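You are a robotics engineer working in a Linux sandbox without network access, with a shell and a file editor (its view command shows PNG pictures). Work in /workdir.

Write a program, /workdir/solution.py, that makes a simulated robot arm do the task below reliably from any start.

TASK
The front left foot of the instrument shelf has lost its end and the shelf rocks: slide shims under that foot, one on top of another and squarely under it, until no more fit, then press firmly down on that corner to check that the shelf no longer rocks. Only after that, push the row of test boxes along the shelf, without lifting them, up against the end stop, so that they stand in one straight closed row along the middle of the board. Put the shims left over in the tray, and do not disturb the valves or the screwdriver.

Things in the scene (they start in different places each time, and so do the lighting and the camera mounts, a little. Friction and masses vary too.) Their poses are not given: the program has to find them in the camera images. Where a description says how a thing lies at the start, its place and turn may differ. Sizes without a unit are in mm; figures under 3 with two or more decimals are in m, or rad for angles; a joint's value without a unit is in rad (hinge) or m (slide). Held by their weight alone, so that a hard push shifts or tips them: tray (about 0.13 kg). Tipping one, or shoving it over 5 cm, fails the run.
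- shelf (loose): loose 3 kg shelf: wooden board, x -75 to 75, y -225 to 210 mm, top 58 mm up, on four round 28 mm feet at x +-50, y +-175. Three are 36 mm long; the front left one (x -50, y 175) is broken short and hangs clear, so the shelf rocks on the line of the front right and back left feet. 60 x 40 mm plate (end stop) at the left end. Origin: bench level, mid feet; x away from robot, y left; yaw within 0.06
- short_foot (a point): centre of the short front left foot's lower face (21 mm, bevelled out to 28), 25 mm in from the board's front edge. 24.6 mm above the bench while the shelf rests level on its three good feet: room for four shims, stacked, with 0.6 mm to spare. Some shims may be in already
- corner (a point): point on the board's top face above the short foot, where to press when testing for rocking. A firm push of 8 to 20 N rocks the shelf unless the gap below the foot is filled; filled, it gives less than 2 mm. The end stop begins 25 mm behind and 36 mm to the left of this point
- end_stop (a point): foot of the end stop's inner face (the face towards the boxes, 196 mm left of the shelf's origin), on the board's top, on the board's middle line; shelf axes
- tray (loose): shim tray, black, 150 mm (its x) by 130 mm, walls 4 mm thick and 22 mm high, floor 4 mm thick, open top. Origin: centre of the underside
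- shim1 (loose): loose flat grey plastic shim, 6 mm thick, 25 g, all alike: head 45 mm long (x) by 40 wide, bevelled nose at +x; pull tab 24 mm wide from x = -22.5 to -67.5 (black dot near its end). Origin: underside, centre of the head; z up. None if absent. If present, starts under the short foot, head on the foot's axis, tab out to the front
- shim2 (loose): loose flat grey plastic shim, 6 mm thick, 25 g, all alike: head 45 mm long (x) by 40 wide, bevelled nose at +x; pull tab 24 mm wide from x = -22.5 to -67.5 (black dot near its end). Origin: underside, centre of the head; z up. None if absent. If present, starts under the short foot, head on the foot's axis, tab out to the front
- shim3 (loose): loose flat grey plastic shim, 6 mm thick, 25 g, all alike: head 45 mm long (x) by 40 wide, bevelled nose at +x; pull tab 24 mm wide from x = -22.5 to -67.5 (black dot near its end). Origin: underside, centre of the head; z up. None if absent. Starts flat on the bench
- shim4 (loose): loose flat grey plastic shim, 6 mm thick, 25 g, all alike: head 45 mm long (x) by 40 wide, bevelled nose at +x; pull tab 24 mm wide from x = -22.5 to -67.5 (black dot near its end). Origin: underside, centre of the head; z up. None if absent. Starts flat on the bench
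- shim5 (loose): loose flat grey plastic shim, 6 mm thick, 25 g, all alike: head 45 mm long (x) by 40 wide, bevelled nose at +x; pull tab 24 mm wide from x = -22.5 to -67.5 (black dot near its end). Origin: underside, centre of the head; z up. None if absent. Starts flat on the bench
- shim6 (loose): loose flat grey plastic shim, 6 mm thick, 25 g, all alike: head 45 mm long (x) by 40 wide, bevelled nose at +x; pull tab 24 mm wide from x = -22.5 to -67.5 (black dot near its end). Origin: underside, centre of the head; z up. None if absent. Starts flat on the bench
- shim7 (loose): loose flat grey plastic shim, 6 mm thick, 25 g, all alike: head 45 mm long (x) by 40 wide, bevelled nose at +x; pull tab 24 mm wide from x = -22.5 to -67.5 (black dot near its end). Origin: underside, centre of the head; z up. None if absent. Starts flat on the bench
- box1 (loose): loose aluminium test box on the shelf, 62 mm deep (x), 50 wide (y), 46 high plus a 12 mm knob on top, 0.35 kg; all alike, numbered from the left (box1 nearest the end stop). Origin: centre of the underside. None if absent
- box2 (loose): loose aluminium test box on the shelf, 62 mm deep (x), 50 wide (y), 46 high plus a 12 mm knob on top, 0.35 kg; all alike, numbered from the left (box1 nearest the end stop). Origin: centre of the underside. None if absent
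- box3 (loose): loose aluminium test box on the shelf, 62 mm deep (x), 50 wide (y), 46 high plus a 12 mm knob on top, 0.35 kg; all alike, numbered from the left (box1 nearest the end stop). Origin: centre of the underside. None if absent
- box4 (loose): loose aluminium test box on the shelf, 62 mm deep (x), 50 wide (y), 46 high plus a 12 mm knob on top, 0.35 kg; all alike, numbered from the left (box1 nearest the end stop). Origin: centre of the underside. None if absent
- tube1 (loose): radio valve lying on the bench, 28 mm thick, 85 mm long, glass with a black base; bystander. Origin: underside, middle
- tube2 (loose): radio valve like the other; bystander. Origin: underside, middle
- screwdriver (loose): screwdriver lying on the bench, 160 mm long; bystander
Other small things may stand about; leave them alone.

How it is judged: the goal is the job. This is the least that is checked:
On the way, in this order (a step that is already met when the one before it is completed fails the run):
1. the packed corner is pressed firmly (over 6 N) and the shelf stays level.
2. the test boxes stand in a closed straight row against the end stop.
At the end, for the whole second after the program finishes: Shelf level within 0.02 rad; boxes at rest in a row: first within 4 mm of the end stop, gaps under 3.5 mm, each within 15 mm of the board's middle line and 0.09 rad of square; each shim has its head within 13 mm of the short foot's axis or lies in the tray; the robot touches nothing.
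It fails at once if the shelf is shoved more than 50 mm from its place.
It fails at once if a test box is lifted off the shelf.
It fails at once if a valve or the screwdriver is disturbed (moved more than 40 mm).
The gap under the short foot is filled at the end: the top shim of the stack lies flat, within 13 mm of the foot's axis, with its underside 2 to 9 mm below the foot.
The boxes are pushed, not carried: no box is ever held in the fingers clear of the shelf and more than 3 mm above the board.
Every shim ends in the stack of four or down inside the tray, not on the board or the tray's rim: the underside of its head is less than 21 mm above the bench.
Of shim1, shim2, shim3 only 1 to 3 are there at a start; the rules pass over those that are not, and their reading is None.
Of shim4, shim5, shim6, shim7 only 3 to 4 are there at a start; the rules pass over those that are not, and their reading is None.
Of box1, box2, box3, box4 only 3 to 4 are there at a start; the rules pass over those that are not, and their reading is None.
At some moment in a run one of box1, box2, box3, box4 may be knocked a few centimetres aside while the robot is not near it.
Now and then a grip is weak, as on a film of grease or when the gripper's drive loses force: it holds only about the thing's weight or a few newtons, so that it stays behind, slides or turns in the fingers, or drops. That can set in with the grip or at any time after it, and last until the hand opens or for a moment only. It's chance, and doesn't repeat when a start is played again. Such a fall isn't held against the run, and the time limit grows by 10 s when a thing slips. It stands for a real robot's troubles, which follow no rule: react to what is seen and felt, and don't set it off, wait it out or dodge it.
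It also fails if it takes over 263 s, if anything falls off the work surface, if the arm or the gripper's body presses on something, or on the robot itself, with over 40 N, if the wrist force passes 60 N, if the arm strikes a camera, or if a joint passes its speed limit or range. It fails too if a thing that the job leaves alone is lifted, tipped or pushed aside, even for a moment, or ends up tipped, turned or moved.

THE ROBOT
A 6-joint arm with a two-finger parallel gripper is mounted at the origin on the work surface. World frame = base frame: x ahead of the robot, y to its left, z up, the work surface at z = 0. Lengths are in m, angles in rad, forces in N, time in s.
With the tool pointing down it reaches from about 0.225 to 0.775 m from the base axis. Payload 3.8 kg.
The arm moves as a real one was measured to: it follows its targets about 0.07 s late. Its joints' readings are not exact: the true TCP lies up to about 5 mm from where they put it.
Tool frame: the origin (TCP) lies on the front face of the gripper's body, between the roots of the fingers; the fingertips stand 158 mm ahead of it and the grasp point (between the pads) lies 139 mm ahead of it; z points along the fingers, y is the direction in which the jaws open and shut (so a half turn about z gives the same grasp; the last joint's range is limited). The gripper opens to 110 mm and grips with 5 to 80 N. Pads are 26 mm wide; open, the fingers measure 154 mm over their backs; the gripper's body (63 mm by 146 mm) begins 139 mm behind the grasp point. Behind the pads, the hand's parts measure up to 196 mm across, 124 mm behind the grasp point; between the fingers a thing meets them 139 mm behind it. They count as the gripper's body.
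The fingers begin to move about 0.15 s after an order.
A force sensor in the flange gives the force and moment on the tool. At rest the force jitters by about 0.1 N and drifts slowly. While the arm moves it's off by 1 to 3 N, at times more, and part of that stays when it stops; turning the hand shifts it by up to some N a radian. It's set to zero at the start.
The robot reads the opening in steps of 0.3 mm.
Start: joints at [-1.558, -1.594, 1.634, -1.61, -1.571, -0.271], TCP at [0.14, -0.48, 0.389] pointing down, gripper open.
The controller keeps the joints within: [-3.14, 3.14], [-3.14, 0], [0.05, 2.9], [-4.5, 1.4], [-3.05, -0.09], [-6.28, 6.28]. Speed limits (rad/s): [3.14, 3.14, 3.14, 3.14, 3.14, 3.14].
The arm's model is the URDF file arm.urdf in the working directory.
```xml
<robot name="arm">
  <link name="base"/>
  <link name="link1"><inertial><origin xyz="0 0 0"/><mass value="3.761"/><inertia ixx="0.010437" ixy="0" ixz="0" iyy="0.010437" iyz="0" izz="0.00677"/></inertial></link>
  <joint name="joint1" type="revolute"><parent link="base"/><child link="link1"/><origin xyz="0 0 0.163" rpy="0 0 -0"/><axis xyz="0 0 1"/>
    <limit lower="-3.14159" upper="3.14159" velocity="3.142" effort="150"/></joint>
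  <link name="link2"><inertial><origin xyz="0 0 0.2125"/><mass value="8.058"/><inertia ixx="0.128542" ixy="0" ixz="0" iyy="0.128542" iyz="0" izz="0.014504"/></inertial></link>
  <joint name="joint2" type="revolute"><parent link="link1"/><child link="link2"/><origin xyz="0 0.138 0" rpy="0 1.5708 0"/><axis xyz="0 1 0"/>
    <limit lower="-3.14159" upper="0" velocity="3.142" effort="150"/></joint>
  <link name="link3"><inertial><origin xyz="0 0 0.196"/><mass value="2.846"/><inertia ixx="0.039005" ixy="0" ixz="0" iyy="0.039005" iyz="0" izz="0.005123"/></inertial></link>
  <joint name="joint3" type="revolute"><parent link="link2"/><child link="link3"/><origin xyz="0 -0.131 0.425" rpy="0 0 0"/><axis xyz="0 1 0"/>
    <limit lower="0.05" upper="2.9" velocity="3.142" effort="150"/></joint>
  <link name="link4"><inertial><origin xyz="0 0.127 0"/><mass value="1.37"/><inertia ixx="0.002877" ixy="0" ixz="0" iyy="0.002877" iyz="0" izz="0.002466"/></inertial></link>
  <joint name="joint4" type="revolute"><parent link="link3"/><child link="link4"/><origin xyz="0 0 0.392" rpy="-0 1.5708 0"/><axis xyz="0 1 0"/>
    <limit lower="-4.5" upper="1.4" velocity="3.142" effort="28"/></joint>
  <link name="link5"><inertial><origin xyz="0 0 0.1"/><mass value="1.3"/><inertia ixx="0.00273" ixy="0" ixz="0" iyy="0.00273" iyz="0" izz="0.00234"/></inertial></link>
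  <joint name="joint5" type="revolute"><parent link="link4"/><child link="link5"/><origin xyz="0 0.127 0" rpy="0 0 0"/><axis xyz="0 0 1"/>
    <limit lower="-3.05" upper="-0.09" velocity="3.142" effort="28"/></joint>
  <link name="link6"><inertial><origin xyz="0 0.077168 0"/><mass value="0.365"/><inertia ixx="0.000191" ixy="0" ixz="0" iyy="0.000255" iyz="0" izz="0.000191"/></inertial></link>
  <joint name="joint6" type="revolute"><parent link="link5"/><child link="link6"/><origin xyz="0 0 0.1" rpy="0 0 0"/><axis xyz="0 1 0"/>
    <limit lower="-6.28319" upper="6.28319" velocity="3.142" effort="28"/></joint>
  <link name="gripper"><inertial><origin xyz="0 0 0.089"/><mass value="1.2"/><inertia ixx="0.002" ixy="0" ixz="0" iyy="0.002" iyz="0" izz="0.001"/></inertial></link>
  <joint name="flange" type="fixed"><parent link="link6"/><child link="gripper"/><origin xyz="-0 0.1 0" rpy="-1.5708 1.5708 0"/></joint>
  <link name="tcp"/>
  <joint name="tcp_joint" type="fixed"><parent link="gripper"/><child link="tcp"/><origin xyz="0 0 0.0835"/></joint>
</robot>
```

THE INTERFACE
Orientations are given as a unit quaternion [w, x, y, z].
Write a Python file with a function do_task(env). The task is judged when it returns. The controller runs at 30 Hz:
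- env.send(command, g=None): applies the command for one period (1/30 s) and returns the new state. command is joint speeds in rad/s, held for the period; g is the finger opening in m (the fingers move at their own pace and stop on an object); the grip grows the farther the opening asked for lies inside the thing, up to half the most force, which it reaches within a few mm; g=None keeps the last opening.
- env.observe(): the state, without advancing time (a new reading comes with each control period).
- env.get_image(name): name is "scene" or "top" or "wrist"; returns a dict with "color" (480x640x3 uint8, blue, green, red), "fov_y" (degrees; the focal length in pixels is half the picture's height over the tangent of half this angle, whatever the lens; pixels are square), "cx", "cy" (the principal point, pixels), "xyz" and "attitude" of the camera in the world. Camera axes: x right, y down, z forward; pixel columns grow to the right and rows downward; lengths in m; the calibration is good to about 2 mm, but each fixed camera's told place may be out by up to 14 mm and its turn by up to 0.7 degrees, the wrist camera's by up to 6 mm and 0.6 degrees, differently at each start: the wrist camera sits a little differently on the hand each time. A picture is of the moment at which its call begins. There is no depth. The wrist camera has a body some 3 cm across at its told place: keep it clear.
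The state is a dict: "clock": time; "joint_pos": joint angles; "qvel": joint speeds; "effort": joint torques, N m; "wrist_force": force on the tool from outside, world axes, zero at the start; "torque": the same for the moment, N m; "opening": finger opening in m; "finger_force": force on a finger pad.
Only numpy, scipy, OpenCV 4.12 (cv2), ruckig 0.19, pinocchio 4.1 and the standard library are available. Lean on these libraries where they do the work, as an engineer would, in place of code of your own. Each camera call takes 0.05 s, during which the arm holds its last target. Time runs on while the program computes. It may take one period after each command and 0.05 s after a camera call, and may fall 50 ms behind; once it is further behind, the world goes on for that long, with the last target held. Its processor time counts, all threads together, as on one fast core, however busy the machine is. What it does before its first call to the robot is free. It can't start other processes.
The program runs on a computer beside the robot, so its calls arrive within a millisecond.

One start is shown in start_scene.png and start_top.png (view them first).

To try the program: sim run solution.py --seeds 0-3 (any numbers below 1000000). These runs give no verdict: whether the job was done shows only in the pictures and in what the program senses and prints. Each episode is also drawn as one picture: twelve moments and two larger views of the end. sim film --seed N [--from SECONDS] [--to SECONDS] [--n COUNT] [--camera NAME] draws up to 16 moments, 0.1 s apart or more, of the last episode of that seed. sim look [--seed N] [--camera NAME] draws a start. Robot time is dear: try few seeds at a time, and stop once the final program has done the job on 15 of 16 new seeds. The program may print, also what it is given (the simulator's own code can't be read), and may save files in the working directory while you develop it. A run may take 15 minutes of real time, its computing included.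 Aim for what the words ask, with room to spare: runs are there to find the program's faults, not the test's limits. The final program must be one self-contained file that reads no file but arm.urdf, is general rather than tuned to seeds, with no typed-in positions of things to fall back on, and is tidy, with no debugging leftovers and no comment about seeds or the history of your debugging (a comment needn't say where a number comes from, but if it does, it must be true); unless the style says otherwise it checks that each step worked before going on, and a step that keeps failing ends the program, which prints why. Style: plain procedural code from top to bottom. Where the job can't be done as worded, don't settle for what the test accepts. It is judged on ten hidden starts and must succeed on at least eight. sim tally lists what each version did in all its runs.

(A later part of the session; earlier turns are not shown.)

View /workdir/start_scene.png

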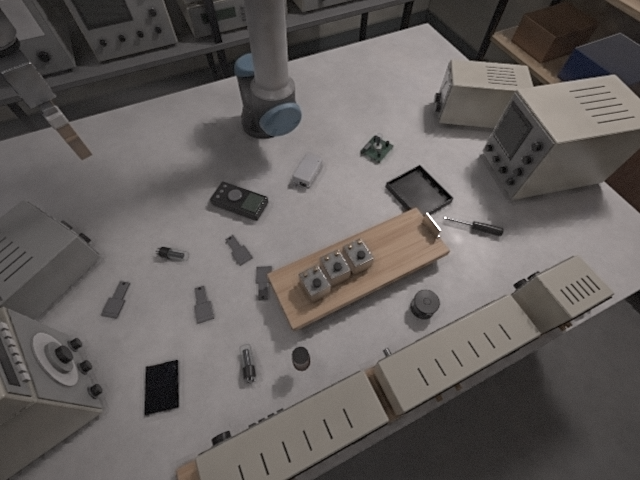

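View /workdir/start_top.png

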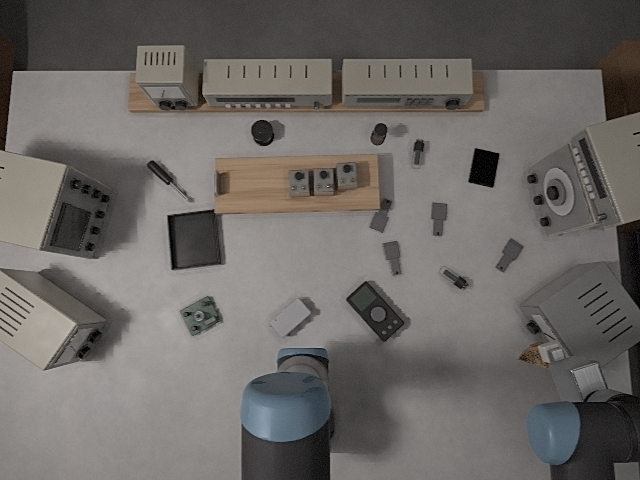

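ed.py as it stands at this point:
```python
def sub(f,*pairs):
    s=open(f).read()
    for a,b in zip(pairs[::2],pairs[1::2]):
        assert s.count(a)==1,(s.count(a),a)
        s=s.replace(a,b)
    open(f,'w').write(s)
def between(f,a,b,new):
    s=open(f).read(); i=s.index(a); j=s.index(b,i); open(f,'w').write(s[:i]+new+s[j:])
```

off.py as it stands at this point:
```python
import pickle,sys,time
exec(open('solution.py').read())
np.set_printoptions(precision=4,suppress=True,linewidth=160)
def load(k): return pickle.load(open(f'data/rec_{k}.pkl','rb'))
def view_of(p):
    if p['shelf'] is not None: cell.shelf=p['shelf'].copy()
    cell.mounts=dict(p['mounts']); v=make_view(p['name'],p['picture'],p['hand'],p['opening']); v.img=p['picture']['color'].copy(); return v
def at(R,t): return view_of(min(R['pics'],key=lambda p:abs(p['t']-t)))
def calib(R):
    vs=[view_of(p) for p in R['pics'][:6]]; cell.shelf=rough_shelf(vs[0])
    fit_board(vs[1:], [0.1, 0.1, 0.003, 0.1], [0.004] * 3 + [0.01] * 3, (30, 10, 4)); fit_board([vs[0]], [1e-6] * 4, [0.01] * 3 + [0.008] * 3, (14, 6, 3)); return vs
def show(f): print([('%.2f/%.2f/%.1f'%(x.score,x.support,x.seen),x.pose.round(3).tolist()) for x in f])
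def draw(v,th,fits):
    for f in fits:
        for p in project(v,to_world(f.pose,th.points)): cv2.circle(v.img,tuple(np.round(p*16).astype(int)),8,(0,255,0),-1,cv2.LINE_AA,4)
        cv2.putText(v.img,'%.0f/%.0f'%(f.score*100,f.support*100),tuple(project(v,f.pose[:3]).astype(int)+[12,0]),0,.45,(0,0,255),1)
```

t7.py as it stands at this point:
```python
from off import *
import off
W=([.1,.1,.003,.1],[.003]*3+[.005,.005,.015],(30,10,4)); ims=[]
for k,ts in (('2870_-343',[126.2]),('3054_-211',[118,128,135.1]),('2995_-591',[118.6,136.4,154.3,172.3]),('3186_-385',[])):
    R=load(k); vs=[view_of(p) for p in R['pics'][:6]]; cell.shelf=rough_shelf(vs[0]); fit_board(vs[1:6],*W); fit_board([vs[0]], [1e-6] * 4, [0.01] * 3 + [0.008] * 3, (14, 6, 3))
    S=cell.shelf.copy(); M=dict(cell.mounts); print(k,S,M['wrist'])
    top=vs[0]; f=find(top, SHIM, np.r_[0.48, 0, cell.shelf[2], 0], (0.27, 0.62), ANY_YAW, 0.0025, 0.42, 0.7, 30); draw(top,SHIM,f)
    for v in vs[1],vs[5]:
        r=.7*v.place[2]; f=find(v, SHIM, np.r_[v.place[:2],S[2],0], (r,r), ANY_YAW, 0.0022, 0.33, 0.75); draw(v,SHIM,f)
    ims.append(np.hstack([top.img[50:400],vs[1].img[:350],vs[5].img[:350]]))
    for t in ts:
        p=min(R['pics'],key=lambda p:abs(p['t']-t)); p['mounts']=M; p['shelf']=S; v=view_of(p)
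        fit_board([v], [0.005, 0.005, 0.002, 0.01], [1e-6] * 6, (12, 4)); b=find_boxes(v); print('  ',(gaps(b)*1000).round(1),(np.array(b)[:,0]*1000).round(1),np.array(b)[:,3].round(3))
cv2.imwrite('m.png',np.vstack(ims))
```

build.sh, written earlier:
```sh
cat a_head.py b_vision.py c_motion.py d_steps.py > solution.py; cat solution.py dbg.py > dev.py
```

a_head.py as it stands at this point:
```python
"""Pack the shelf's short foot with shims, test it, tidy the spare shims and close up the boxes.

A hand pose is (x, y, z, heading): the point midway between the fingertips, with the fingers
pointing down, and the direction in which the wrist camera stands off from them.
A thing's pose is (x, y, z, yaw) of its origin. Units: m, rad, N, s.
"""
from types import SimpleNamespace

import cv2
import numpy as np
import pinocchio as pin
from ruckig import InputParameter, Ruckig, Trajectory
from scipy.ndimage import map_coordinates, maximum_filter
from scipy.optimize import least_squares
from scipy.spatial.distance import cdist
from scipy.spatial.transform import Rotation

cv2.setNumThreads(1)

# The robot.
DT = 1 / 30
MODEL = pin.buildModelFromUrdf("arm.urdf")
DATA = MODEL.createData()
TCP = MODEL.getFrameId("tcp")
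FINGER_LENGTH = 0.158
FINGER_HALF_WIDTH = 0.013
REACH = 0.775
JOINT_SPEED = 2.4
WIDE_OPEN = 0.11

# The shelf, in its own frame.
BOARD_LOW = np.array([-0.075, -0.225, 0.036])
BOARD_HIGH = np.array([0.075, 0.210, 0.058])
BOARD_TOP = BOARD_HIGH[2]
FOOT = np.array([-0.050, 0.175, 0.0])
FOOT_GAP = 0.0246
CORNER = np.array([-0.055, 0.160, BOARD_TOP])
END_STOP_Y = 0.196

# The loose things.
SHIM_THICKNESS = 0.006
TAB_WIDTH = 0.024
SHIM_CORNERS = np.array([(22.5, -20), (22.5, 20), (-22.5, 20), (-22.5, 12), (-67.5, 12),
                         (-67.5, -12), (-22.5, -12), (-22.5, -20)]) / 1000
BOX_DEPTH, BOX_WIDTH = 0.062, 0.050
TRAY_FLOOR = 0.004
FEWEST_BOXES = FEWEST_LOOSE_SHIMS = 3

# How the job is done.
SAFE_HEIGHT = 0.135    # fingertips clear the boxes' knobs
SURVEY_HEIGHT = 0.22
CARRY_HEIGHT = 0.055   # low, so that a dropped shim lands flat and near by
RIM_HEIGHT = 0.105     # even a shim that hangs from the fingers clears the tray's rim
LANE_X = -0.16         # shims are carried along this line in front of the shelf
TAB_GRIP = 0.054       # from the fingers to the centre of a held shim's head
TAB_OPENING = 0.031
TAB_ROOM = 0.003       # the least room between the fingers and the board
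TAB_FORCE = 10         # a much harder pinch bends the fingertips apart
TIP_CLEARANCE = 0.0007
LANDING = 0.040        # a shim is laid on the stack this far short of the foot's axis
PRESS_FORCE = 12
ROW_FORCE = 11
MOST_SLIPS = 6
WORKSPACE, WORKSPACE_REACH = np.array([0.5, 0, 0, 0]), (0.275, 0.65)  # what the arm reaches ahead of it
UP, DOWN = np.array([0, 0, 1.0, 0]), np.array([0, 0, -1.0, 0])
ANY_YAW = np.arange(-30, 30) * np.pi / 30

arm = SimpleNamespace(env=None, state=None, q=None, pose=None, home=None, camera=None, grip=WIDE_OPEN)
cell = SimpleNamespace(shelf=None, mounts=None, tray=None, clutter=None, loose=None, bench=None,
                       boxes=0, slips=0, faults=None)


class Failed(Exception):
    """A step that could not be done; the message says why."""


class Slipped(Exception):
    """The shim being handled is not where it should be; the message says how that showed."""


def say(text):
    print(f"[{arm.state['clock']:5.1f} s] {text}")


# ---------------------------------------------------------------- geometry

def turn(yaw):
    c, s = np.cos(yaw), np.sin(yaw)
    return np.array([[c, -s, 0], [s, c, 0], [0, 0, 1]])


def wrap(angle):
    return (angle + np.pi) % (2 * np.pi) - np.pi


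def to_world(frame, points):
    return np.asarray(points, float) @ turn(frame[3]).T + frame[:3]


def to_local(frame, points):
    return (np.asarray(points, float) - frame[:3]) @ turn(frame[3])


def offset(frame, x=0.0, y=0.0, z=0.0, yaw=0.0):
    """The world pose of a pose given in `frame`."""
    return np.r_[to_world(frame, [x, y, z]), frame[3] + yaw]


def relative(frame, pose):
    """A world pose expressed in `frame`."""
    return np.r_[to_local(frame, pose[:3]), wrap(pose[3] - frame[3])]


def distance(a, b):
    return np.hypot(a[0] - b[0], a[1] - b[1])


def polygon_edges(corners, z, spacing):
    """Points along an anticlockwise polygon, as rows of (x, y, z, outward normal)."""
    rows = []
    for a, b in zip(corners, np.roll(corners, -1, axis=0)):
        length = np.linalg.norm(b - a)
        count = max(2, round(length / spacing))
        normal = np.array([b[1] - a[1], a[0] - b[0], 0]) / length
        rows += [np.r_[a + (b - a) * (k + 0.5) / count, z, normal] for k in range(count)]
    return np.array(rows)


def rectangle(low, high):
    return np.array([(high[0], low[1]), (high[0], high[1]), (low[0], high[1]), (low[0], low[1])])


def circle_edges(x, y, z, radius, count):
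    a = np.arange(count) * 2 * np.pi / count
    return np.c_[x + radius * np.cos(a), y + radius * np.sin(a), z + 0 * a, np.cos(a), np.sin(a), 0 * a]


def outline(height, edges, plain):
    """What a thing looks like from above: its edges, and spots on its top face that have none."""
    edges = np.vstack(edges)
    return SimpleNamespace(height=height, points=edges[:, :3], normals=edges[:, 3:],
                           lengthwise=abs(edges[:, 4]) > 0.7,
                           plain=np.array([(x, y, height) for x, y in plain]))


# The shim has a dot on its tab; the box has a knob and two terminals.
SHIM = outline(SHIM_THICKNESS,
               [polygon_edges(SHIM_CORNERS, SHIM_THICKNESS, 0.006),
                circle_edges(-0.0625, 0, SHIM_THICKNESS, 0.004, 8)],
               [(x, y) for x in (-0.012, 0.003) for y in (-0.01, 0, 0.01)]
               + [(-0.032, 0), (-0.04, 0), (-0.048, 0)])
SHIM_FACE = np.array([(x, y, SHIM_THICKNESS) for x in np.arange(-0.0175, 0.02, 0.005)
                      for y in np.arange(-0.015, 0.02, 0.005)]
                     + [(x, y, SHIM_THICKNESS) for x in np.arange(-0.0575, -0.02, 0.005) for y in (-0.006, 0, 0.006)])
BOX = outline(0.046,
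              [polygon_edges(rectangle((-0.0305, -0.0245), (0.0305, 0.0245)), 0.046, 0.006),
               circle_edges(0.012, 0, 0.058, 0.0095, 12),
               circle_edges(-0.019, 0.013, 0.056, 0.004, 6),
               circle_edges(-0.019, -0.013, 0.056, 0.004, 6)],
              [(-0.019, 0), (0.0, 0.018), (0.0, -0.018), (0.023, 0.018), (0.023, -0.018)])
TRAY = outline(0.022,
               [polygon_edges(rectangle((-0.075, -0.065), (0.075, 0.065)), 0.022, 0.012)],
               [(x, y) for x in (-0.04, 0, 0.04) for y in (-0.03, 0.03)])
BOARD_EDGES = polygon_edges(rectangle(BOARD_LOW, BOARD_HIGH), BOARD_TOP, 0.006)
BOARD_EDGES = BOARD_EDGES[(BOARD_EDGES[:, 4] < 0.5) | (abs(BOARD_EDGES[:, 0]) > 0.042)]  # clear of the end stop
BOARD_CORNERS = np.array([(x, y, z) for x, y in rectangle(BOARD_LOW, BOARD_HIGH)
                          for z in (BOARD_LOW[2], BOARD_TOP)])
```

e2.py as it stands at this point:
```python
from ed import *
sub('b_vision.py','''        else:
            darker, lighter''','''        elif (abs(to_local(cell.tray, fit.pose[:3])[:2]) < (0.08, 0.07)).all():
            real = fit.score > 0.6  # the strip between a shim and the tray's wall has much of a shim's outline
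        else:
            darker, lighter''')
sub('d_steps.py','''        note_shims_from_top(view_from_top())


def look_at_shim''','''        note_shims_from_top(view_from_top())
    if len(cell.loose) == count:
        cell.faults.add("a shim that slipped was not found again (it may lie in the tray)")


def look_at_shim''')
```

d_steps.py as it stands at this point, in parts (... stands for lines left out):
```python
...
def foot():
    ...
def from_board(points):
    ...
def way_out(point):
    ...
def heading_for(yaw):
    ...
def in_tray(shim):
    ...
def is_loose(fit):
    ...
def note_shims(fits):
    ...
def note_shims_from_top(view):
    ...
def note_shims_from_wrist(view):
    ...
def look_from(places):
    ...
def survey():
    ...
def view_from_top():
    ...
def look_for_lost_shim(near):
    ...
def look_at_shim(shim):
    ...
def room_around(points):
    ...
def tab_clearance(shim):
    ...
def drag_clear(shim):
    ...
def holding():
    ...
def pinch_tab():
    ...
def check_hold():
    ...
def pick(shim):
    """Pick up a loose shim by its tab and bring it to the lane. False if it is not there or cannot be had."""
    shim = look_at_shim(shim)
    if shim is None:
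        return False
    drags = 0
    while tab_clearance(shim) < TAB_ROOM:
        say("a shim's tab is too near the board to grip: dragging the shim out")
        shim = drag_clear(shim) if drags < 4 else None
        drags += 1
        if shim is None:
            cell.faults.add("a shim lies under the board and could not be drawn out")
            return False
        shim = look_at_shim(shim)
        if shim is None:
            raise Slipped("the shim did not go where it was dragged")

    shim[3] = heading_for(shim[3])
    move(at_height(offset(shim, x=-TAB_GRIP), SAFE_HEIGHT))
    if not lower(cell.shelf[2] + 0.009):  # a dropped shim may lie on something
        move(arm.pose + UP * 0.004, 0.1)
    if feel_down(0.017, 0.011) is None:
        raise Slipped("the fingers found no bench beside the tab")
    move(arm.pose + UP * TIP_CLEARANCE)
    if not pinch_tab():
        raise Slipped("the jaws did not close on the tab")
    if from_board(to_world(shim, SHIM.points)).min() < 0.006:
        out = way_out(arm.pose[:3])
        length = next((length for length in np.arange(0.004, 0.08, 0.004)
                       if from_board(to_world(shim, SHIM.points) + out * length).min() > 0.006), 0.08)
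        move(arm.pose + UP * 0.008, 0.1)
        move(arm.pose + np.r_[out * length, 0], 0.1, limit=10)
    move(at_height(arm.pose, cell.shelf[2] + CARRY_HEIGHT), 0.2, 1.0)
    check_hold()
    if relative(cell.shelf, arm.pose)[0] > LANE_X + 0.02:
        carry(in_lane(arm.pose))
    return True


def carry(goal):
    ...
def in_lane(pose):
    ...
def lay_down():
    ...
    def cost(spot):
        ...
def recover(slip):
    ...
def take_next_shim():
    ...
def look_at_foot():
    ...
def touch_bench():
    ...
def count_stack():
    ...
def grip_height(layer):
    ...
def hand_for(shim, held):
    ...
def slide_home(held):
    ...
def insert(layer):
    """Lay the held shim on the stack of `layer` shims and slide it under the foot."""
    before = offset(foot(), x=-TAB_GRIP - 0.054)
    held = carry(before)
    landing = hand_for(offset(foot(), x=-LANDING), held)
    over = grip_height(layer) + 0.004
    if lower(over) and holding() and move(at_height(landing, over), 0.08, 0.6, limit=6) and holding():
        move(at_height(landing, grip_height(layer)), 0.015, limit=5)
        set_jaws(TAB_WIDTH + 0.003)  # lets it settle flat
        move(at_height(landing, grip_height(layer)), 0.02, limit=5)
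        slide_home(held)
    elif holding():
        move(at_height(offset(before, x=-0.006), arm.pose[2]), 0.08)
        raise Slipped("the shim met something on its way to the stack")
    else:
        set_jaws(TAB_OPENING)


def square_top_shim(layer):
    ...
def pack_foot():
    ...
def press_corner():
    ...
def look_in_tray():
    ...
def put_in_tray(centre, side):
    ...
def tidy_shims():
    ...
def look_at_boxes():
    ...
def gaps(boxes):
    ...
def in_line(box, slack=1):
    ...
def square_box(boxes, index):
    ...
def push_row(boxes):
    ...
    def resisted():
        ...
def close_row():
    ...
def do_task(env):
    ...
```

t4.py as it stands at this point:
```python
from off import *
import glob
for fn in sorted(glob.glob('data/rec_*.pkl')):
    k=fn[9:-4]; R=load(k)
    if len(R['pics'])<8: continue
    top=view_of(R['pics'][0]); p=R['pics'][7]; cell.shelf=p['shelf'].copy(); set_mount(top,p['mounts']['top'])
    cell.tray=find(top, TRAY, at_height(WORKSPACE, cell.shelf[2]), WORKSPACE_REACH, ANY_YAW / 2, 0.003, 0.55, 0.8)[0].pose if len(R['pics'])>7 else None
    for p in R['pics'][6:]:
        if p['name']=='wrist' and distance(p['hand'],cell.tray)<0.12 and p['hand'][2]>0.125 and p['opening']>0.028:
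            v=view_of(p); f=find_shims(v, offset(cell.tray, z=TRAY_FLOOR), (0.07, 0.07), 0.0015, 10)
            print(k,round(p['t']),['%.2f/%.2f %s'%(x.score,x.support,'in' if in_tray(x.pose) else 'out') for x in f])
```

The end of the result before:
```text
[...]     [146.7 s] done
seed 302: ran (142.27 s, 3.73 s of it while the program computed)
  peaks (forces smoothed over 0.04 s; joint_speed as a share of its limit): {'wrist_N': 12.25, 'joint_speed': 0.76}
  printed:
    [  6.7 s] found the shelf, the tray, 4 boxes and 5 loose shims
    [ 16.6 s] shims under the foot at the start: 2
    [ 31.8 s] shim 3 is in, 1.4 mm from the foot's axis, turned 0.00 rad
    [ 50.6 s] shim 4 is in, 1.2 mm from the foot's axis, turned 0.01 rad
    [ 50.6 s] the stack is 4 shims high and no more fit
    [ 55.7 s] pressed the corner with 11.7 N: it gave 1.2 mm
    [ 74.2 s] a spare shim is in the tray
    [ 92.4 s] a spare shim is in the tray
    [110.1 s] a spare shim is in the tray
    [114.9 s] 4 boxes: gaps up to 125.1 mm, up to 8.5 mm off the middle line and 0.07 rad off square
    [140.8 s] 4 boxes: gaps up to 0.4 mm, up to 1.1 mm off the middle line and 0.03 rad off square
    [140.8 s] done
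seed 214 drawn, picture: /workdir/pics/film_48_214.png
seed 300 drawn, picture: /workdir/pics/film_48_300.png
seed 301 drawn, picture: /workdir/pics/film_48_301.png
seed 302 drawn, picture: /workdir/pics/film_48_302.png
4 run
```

```bash
cd /workdir && sim film --seed 301 --from 55.5 --to 66 --n 16 --camera wrist
```

```bash
cd /workdir && sim run solution.py --seeds 303-306 2>&1 | cut -c1-200
```

```text
picture: /workdir/pics/part_2_301.png
```

```text
seed 303: ran (139.39 s, 3.84 s of it while the program computed)
  peaks (forces smoothed over 0.04 s; joint_speed as a share of its limit): {'wrist_N': 11.7, 'joint_speed': 0.77}
  printed:
    [  6.7 s] found the shelf, the tray, 3 boxes and 5 loose shims
    [ 16.5 s] shims under the foot at the start: 2
    [ 31.7 s] shim 3 is in, 0.9 mm from the foot's axis, turned -0.03 rad
    [ 50.5 s] shim 4 is in, 0.4 mm from the foot's axis, turned -0.02 rad
    [ 50.5 s] the stack is 4 shims high and no more fit
    [ 55.6 s] pressed the corner with 11.5 N: it gave 1.3 mm
    [ 73.4 s] a spare shim is in the tray
    [ 91.2 s] a spare shim is in the tray
    [108.5 s] a spare shim is in the tray
    [113.2 s] 3 boxes: gaps up to 127.9 mm, up to 18.4 mm off the middle line and 0.05 rad off square
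    [137.9 s] 3 boxes: gaps up to 0.7 mm, up to 1.8 mm off the middle line and 0.02 rad off square
    [137.9 s] done
seed 304: ran (121.76 s, 3.73 s of it while the program computed)
  peaks (forces smoothed over 0.04 s; joint_speed as a share of its limit): {'wrist_N': 13.92, 'joint_speed': 0.76}
  printed:
    [  6.7 s] found the shelf, the tray, 4 boxes and 3 loose shims
    [ 16.8 s] shims under the foot at the start: 1
    [ 30.5 s] shim 2 lies 7 mm off, turned 0.11 rad: gripping it again
    [ 37.7 s] shim 2 is in, 3.3 mm from the foot's axis, turned 0.04 rad
    [ 55.2 s] shim 3 is in, 1.3 mm from the foot's axis, turned 0.00 rad
    [ 63.3 s] the shim has moved in the fingers: looking for it to take it again
    [ 82.2 s] shim 4 lies 7 mm off, turned 0.11 rad: gripping it again
    [ 88.5 s] shim 4 is in, 3.3 mm from the foot's axis, turned -0.06 rad
    [ 88.5 s] the stack is 4 shims high and no more fit
    [ 93.6 s] pressed the corner with 11.3 N: it gave 1.3 mm
    [ 98.2 s] 4 boxes: gaps up to 129.6 mm, up to 4.2 mm off the middle line and 0.06 rad off square
    [120.3 s] 4 boxes: gaps up to 0.9 mm, up to 1.9 mm off the middle line and 0.02 rad off square
    [120.3 s] done
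seed 305: ran (110.25 s, 3.52 s of it while the program computed)
  peaks (forces smoothed over 0.04 s; joint_speed as a share of its limit): {'wrist_N': 12.71, 'joint_speed': 0.76}
  printed:
    [  6.6 s] found the shelf, the tray, 4 boxes and 3 loose shims
    [ 16.2 s] shims under the foot at the start: 2
    [ 32.9 s] shim 3 is in, 2.2 mm from the foot's axis, turned 0.03 rad
    [ 49.5 s] shim 4 is in, 1.2 mm from the foot's axis, turned 0.00 rad
    [ 49.5 s] the stack is 4 shims high and no more fit
    [ 54.6 s] pressed the corner with 11.6 N: it gave 1.2 mm
    [ 73.5 s] a spare shim is in the tray
    [ 78.1 s] 4 boxes: gaps up to 127.0 mm, up to 45.7 mm off the middle line and 0.35 rad off square
    [108.8 s] 4 boxes: gaps up to 0.8 mm, up to 1.2 mm off the middle line and 0.02 rad off square
    [108.8 s] done
seed 306: ran (130.32 s, 3.47 s of it while the program computed)
  peaks (forces smoothed over 0.04 s; joint_speed as a share of its limit): {'wrist_N': 13.61, 'joint_speed': 0.76}
  printed:
    [  6.6 s] found the shelf, the tray, 3 boxes and 4 loose shims
    [ 17.0 s] shims under the foot at the start: 0
    [ 33.1 s] shim 1 is in, 1.0 mm from the foot's axis, turned -0.04 rad
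    [ 51.6 s] shim 2 is in, 1.4 mm from the foot's axis, turned 0.01 rad
    [ 70.1 s] shim 3 is in, 0.6 mm from the foot's axis, turned -0.00 rad
    [ 72.8 s] a shim's tab is too near the board to grip: dragging the shim out
    [ 96.7 s] shim 4 is in, 1.8 mm from the foot's axis, turned 0.02 rad
    [ 96.7 s] the stack is 4 shims high and no more fit
    [101.8 s] pressed the corner with 11.9 N: it gave 1.3 mm
    [106.1 s] 3 boxes: gaps up to 130.4 mm, up to 8.9 mm off the middle line and 0.07 rad off square
    [128.9 s] 3 boxes: gaps up to 0.4 mm, up to 1.2 mm off the middle line and 0.01 rad off square
    [128.9 s] done
seed 303 drawn, picture: /workdir/pics/film_52_303.png
seed 304 drawn, picture: /workdir/pics/film_52_304.png
seed 305 drawn, picture: /workdir/pics/film_52_305.png
seed 306 drawn, picture: /workdir/pics/film_52_306.png
4 run
```

View /workdir/pics/part_2_301.png

```bash
cd /workdir && sim film --seed 304 --from 60 --to 72 --n 16 --camera wrist; sim tally | tail -1
```

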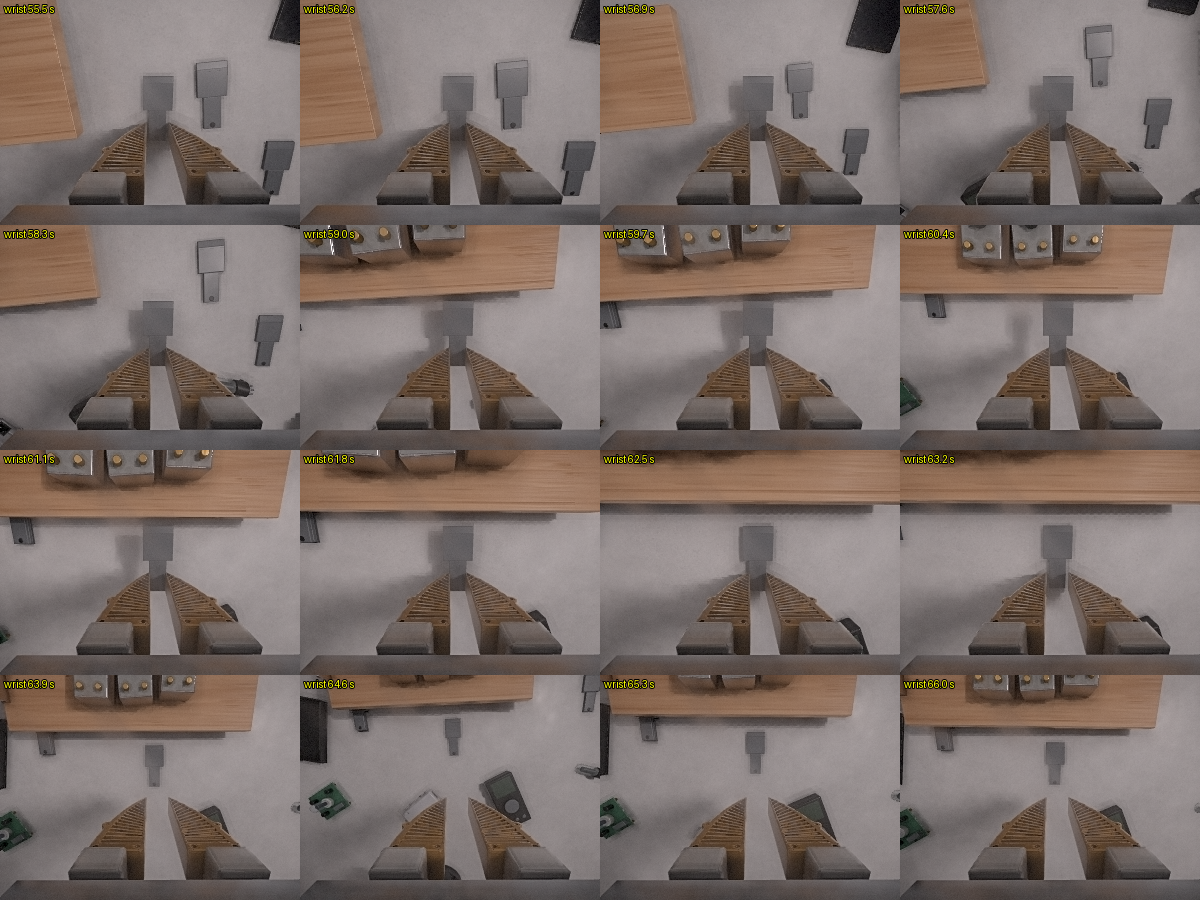

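```text
picture: /workdir/pics/part_3_304.png
version 14, solution.py as it stands: 8 runs, on seeds 214,300-306; peak wrist force 14 N, highest fall 0 mm, largest shift of a thing to be left alone 0 mm
```

View /workdir/pics/part_3_304.png

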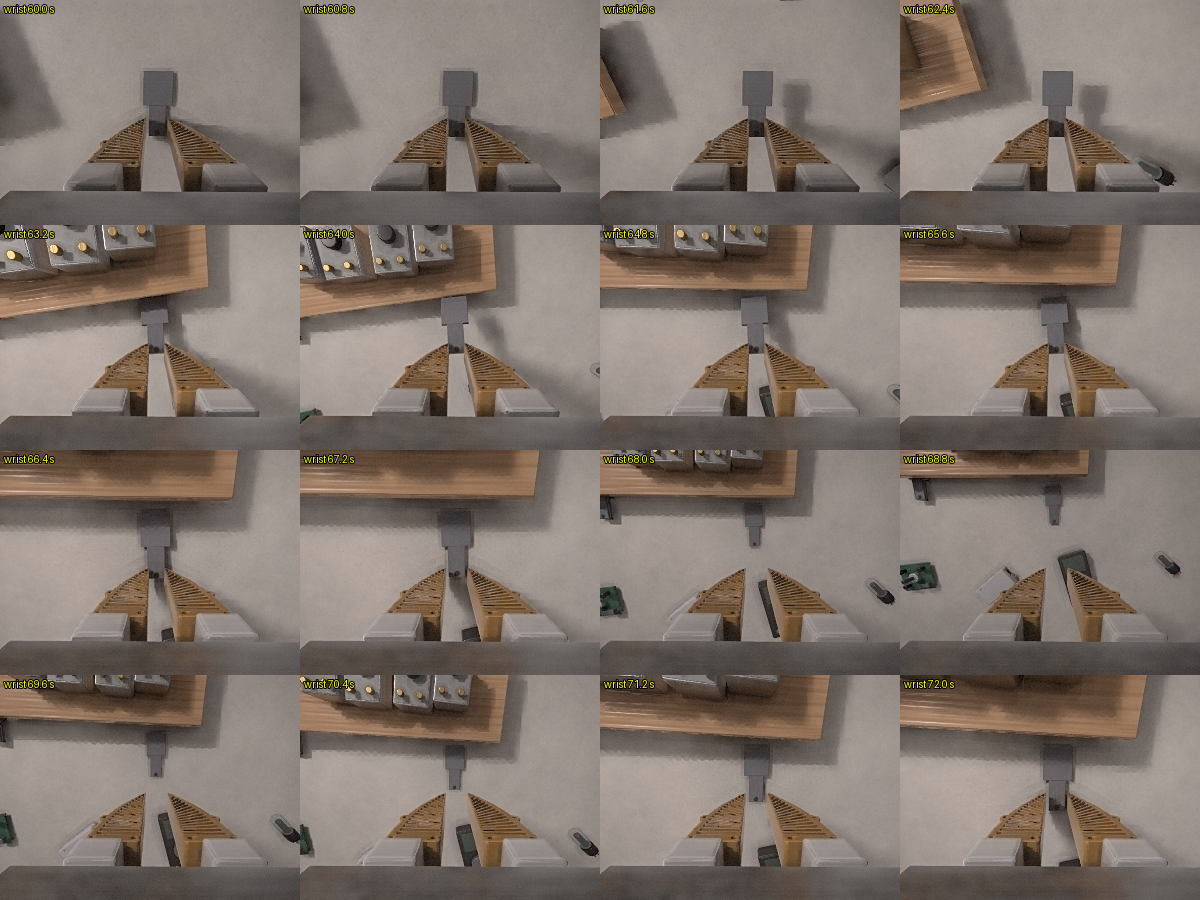

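```bash
cd /workdir && sim film --seed 304 --from 62.1 --to 63.6 --n 16 --camera wrist
```

View /workdir/pics/part_4_304.png

```text
picture: /workdir/pics/part_4_304.png
```

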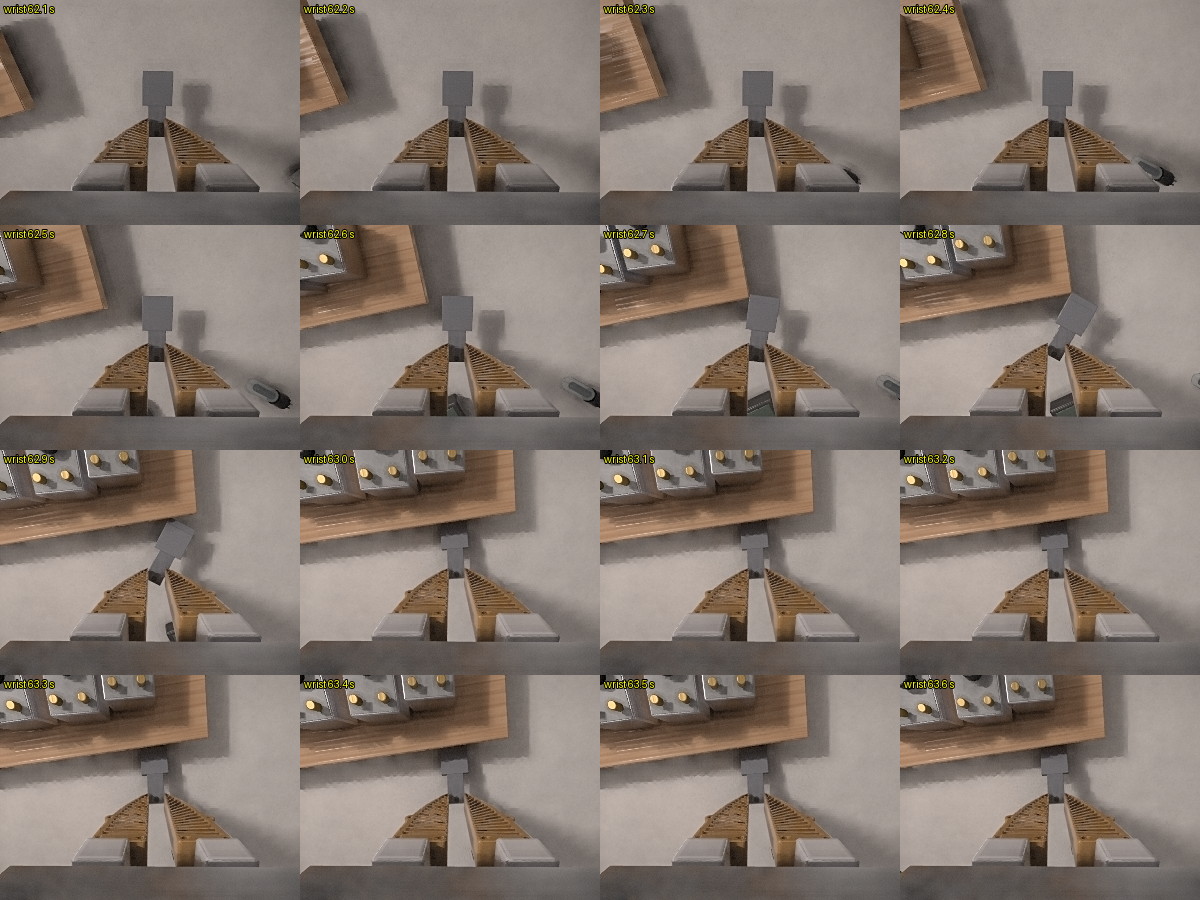

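```bash
cd /workdir && cat > e3.py <<'E'
from ed import *
sub('a_head.py','LANE_X = -0.16         # shims are carried along this line in front of the shelf','LANE_X = -0.165        # with the fingers on this line, a held shim clears the board however it is turned')
sub('d_steps.py','''    if relative(cell.shelf, arm.pose)[0] > LANE_X + 0.02:''','''    if relative(cell.shelf, arm.pose)[0] > LANE_X:''',
'before = offset(foot(), x=-TAB_GRIP - 0.054)','before = offset(cell.shelf, LANE_X, FOOT[1])')
E
python3 e3.py; sh build.sh; cat > t6.py <<'E'
from off import *
import glob
rows=[]
for fn in sorted(glob.glob('data/rec_*.pkl')):
    k=fn[9:-4]; R=load(k)
    for p in R['pics'][6:]:
        if p['name']=='wrist' and 0.018<p['opening']<0.026:
            v=view_of(p); f=refine(v,SHIM,offset(p['hand'],x=TAB_GRIP),free_height=True,hidden=v.hand); h=relative(p['hand'],f.pose)
            rows.append([f.score,f.support,(h[0]-TAB_GRIP)*1e3,h[1]*1e3,h[2]*1e3,h[3],p['t'],float(k[:4])])
a=np.array(rows); print(len(a)); print(a[np.argsort(a[:,0])][:16].round(2)); print(np.percentile(a[a[:,0]>.42],[0,2,50,98,100],axis=0).round(2))
E
python3 t6.py; cat dev.py > sv.py; cat >> sv.py <<'E'

_ch=check_hold
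def check_hold():
    try: return _ch()
    except Slipped as s: raise Failed(str(s))
def pack_foot():
    cell.loose.sort(key=lambda fit: distance(fit.pose, foot()) + (tab_clearance(fit.pose) < TAB_ROOM))
    pick(cell.loose[2].pose); carry(offset(cell.shelf, LANE_X, FOOT[1]))
    raise Failed("end")
E
sim run sv.py --seeds 301 | cut -c1-150
```

```text
206
[[   0.26    0.5     1.23   -2.71    3.74   -0.04  117.05 2961.  ]
 [   0.32    0.62   -2.32    2.04   -4.99    0.06   62.25 2961.  ]
 [   0.49    0.88    0.09   -1.24    3.73   -0.01  117.78 3065.  ]
 [   0.49    0.88   -1.1     0.54   -3.8     0.01   67.23 3036.  ]
 [   0.51    0.9    -0.55    0.23    2.5     0.01  100.48 3224.  ]
 [   0.53    0.93   -0.49    0.81   -2.53    0.01   84.59 3036.  ]
 [   0.53    0.93    0.82   -0.65    3.77    0.01   47.99 3011.  ]
 [   0.54    0.9     0.24    0.16    2.5     0.01   88.68 3018.  ]
 [   0.55    0.9     0.64    0.16    2.5     0.01   58.2  3018.  ]
 [   0.55    0.93   -0.21    0.02    3.74    0.     59.33 2961.  ]
 [   0.55    0.93    0.85   -0.16    2.51    0.01   43.28 3185.  ]
 [   0.55    0.95   -0.74    0.15    2.5     0.     99.69 3224.  ]
 [   0.56    0.88   -0.21   -0.02    2.51   -0.01   73.28 3186.  ]
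 [   0.56    0.81   -0.24    0.18    2.51    0.01   87.49 3185.  ]
 [   0.56    0.95   -0.92   -0.8     2.51    0.     22.   3185.  ]
 [   0.57    0.9    -0.39    0.26    2.5     0.01   22.31 3006.  ]]
[[   0.49    0.81   -2.95   -1.26   -3.8    -0.01   20.91 2870.  ]
 [   0.53    0.9    -2.62   -0.87   -1.27   -0.01   21.48 2870.  ]
 [   0.65    0.98    0.01    0.05    2.5     0.01   65.75 3036.  ]
 [   0.74    0.98    1.05    1.11    4.99    0.02  117.58 3227.  ]
 [   0.78    0.98    1.64    1.25    5.01    0.03  131.3  3227.  ]]
seed 301: ran (20.58 s, 2.53 s of it while the program computed)
  peaks (forces smoothed over 0.04 s; joint_speed as a share of its limit): {'wrist_N': 2.88, 'joint_speed': 0.76}
  printed:
    [  6.6 s] found the shelf, the tray, 3 boxes and 5 loose shims
    [ 19.2 s] stopped: end
    rec 2960_-516
seed 301 drawn, picture: /workdir/pics/film_53_301.png
1 run
```

```bash
cd /workdir && sed -e "s#data/rec_\*.pkl#data/rec_2960_-516.pkl#" t6.py > t7.py; python3 t7.py | head -6
```

```text
4
[[   0.45    0.71    0.23   -0.41    2.52    0.     15.35 2960.  ]
 [   0.45    0.81    0.63    0.      3.77    0.     17.75 2960.  ]
 [   0.46    0.79    0.24   -0.62    2.52    0.01   16.27 2960.  ]
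 [   0.56    0.93    0.2    -0.22    2.52    0.01   19.23 2960.  ]]
[[   0.45    0.71    0.2    -0.62    2.52    0.     15.35 2960.  ]
```

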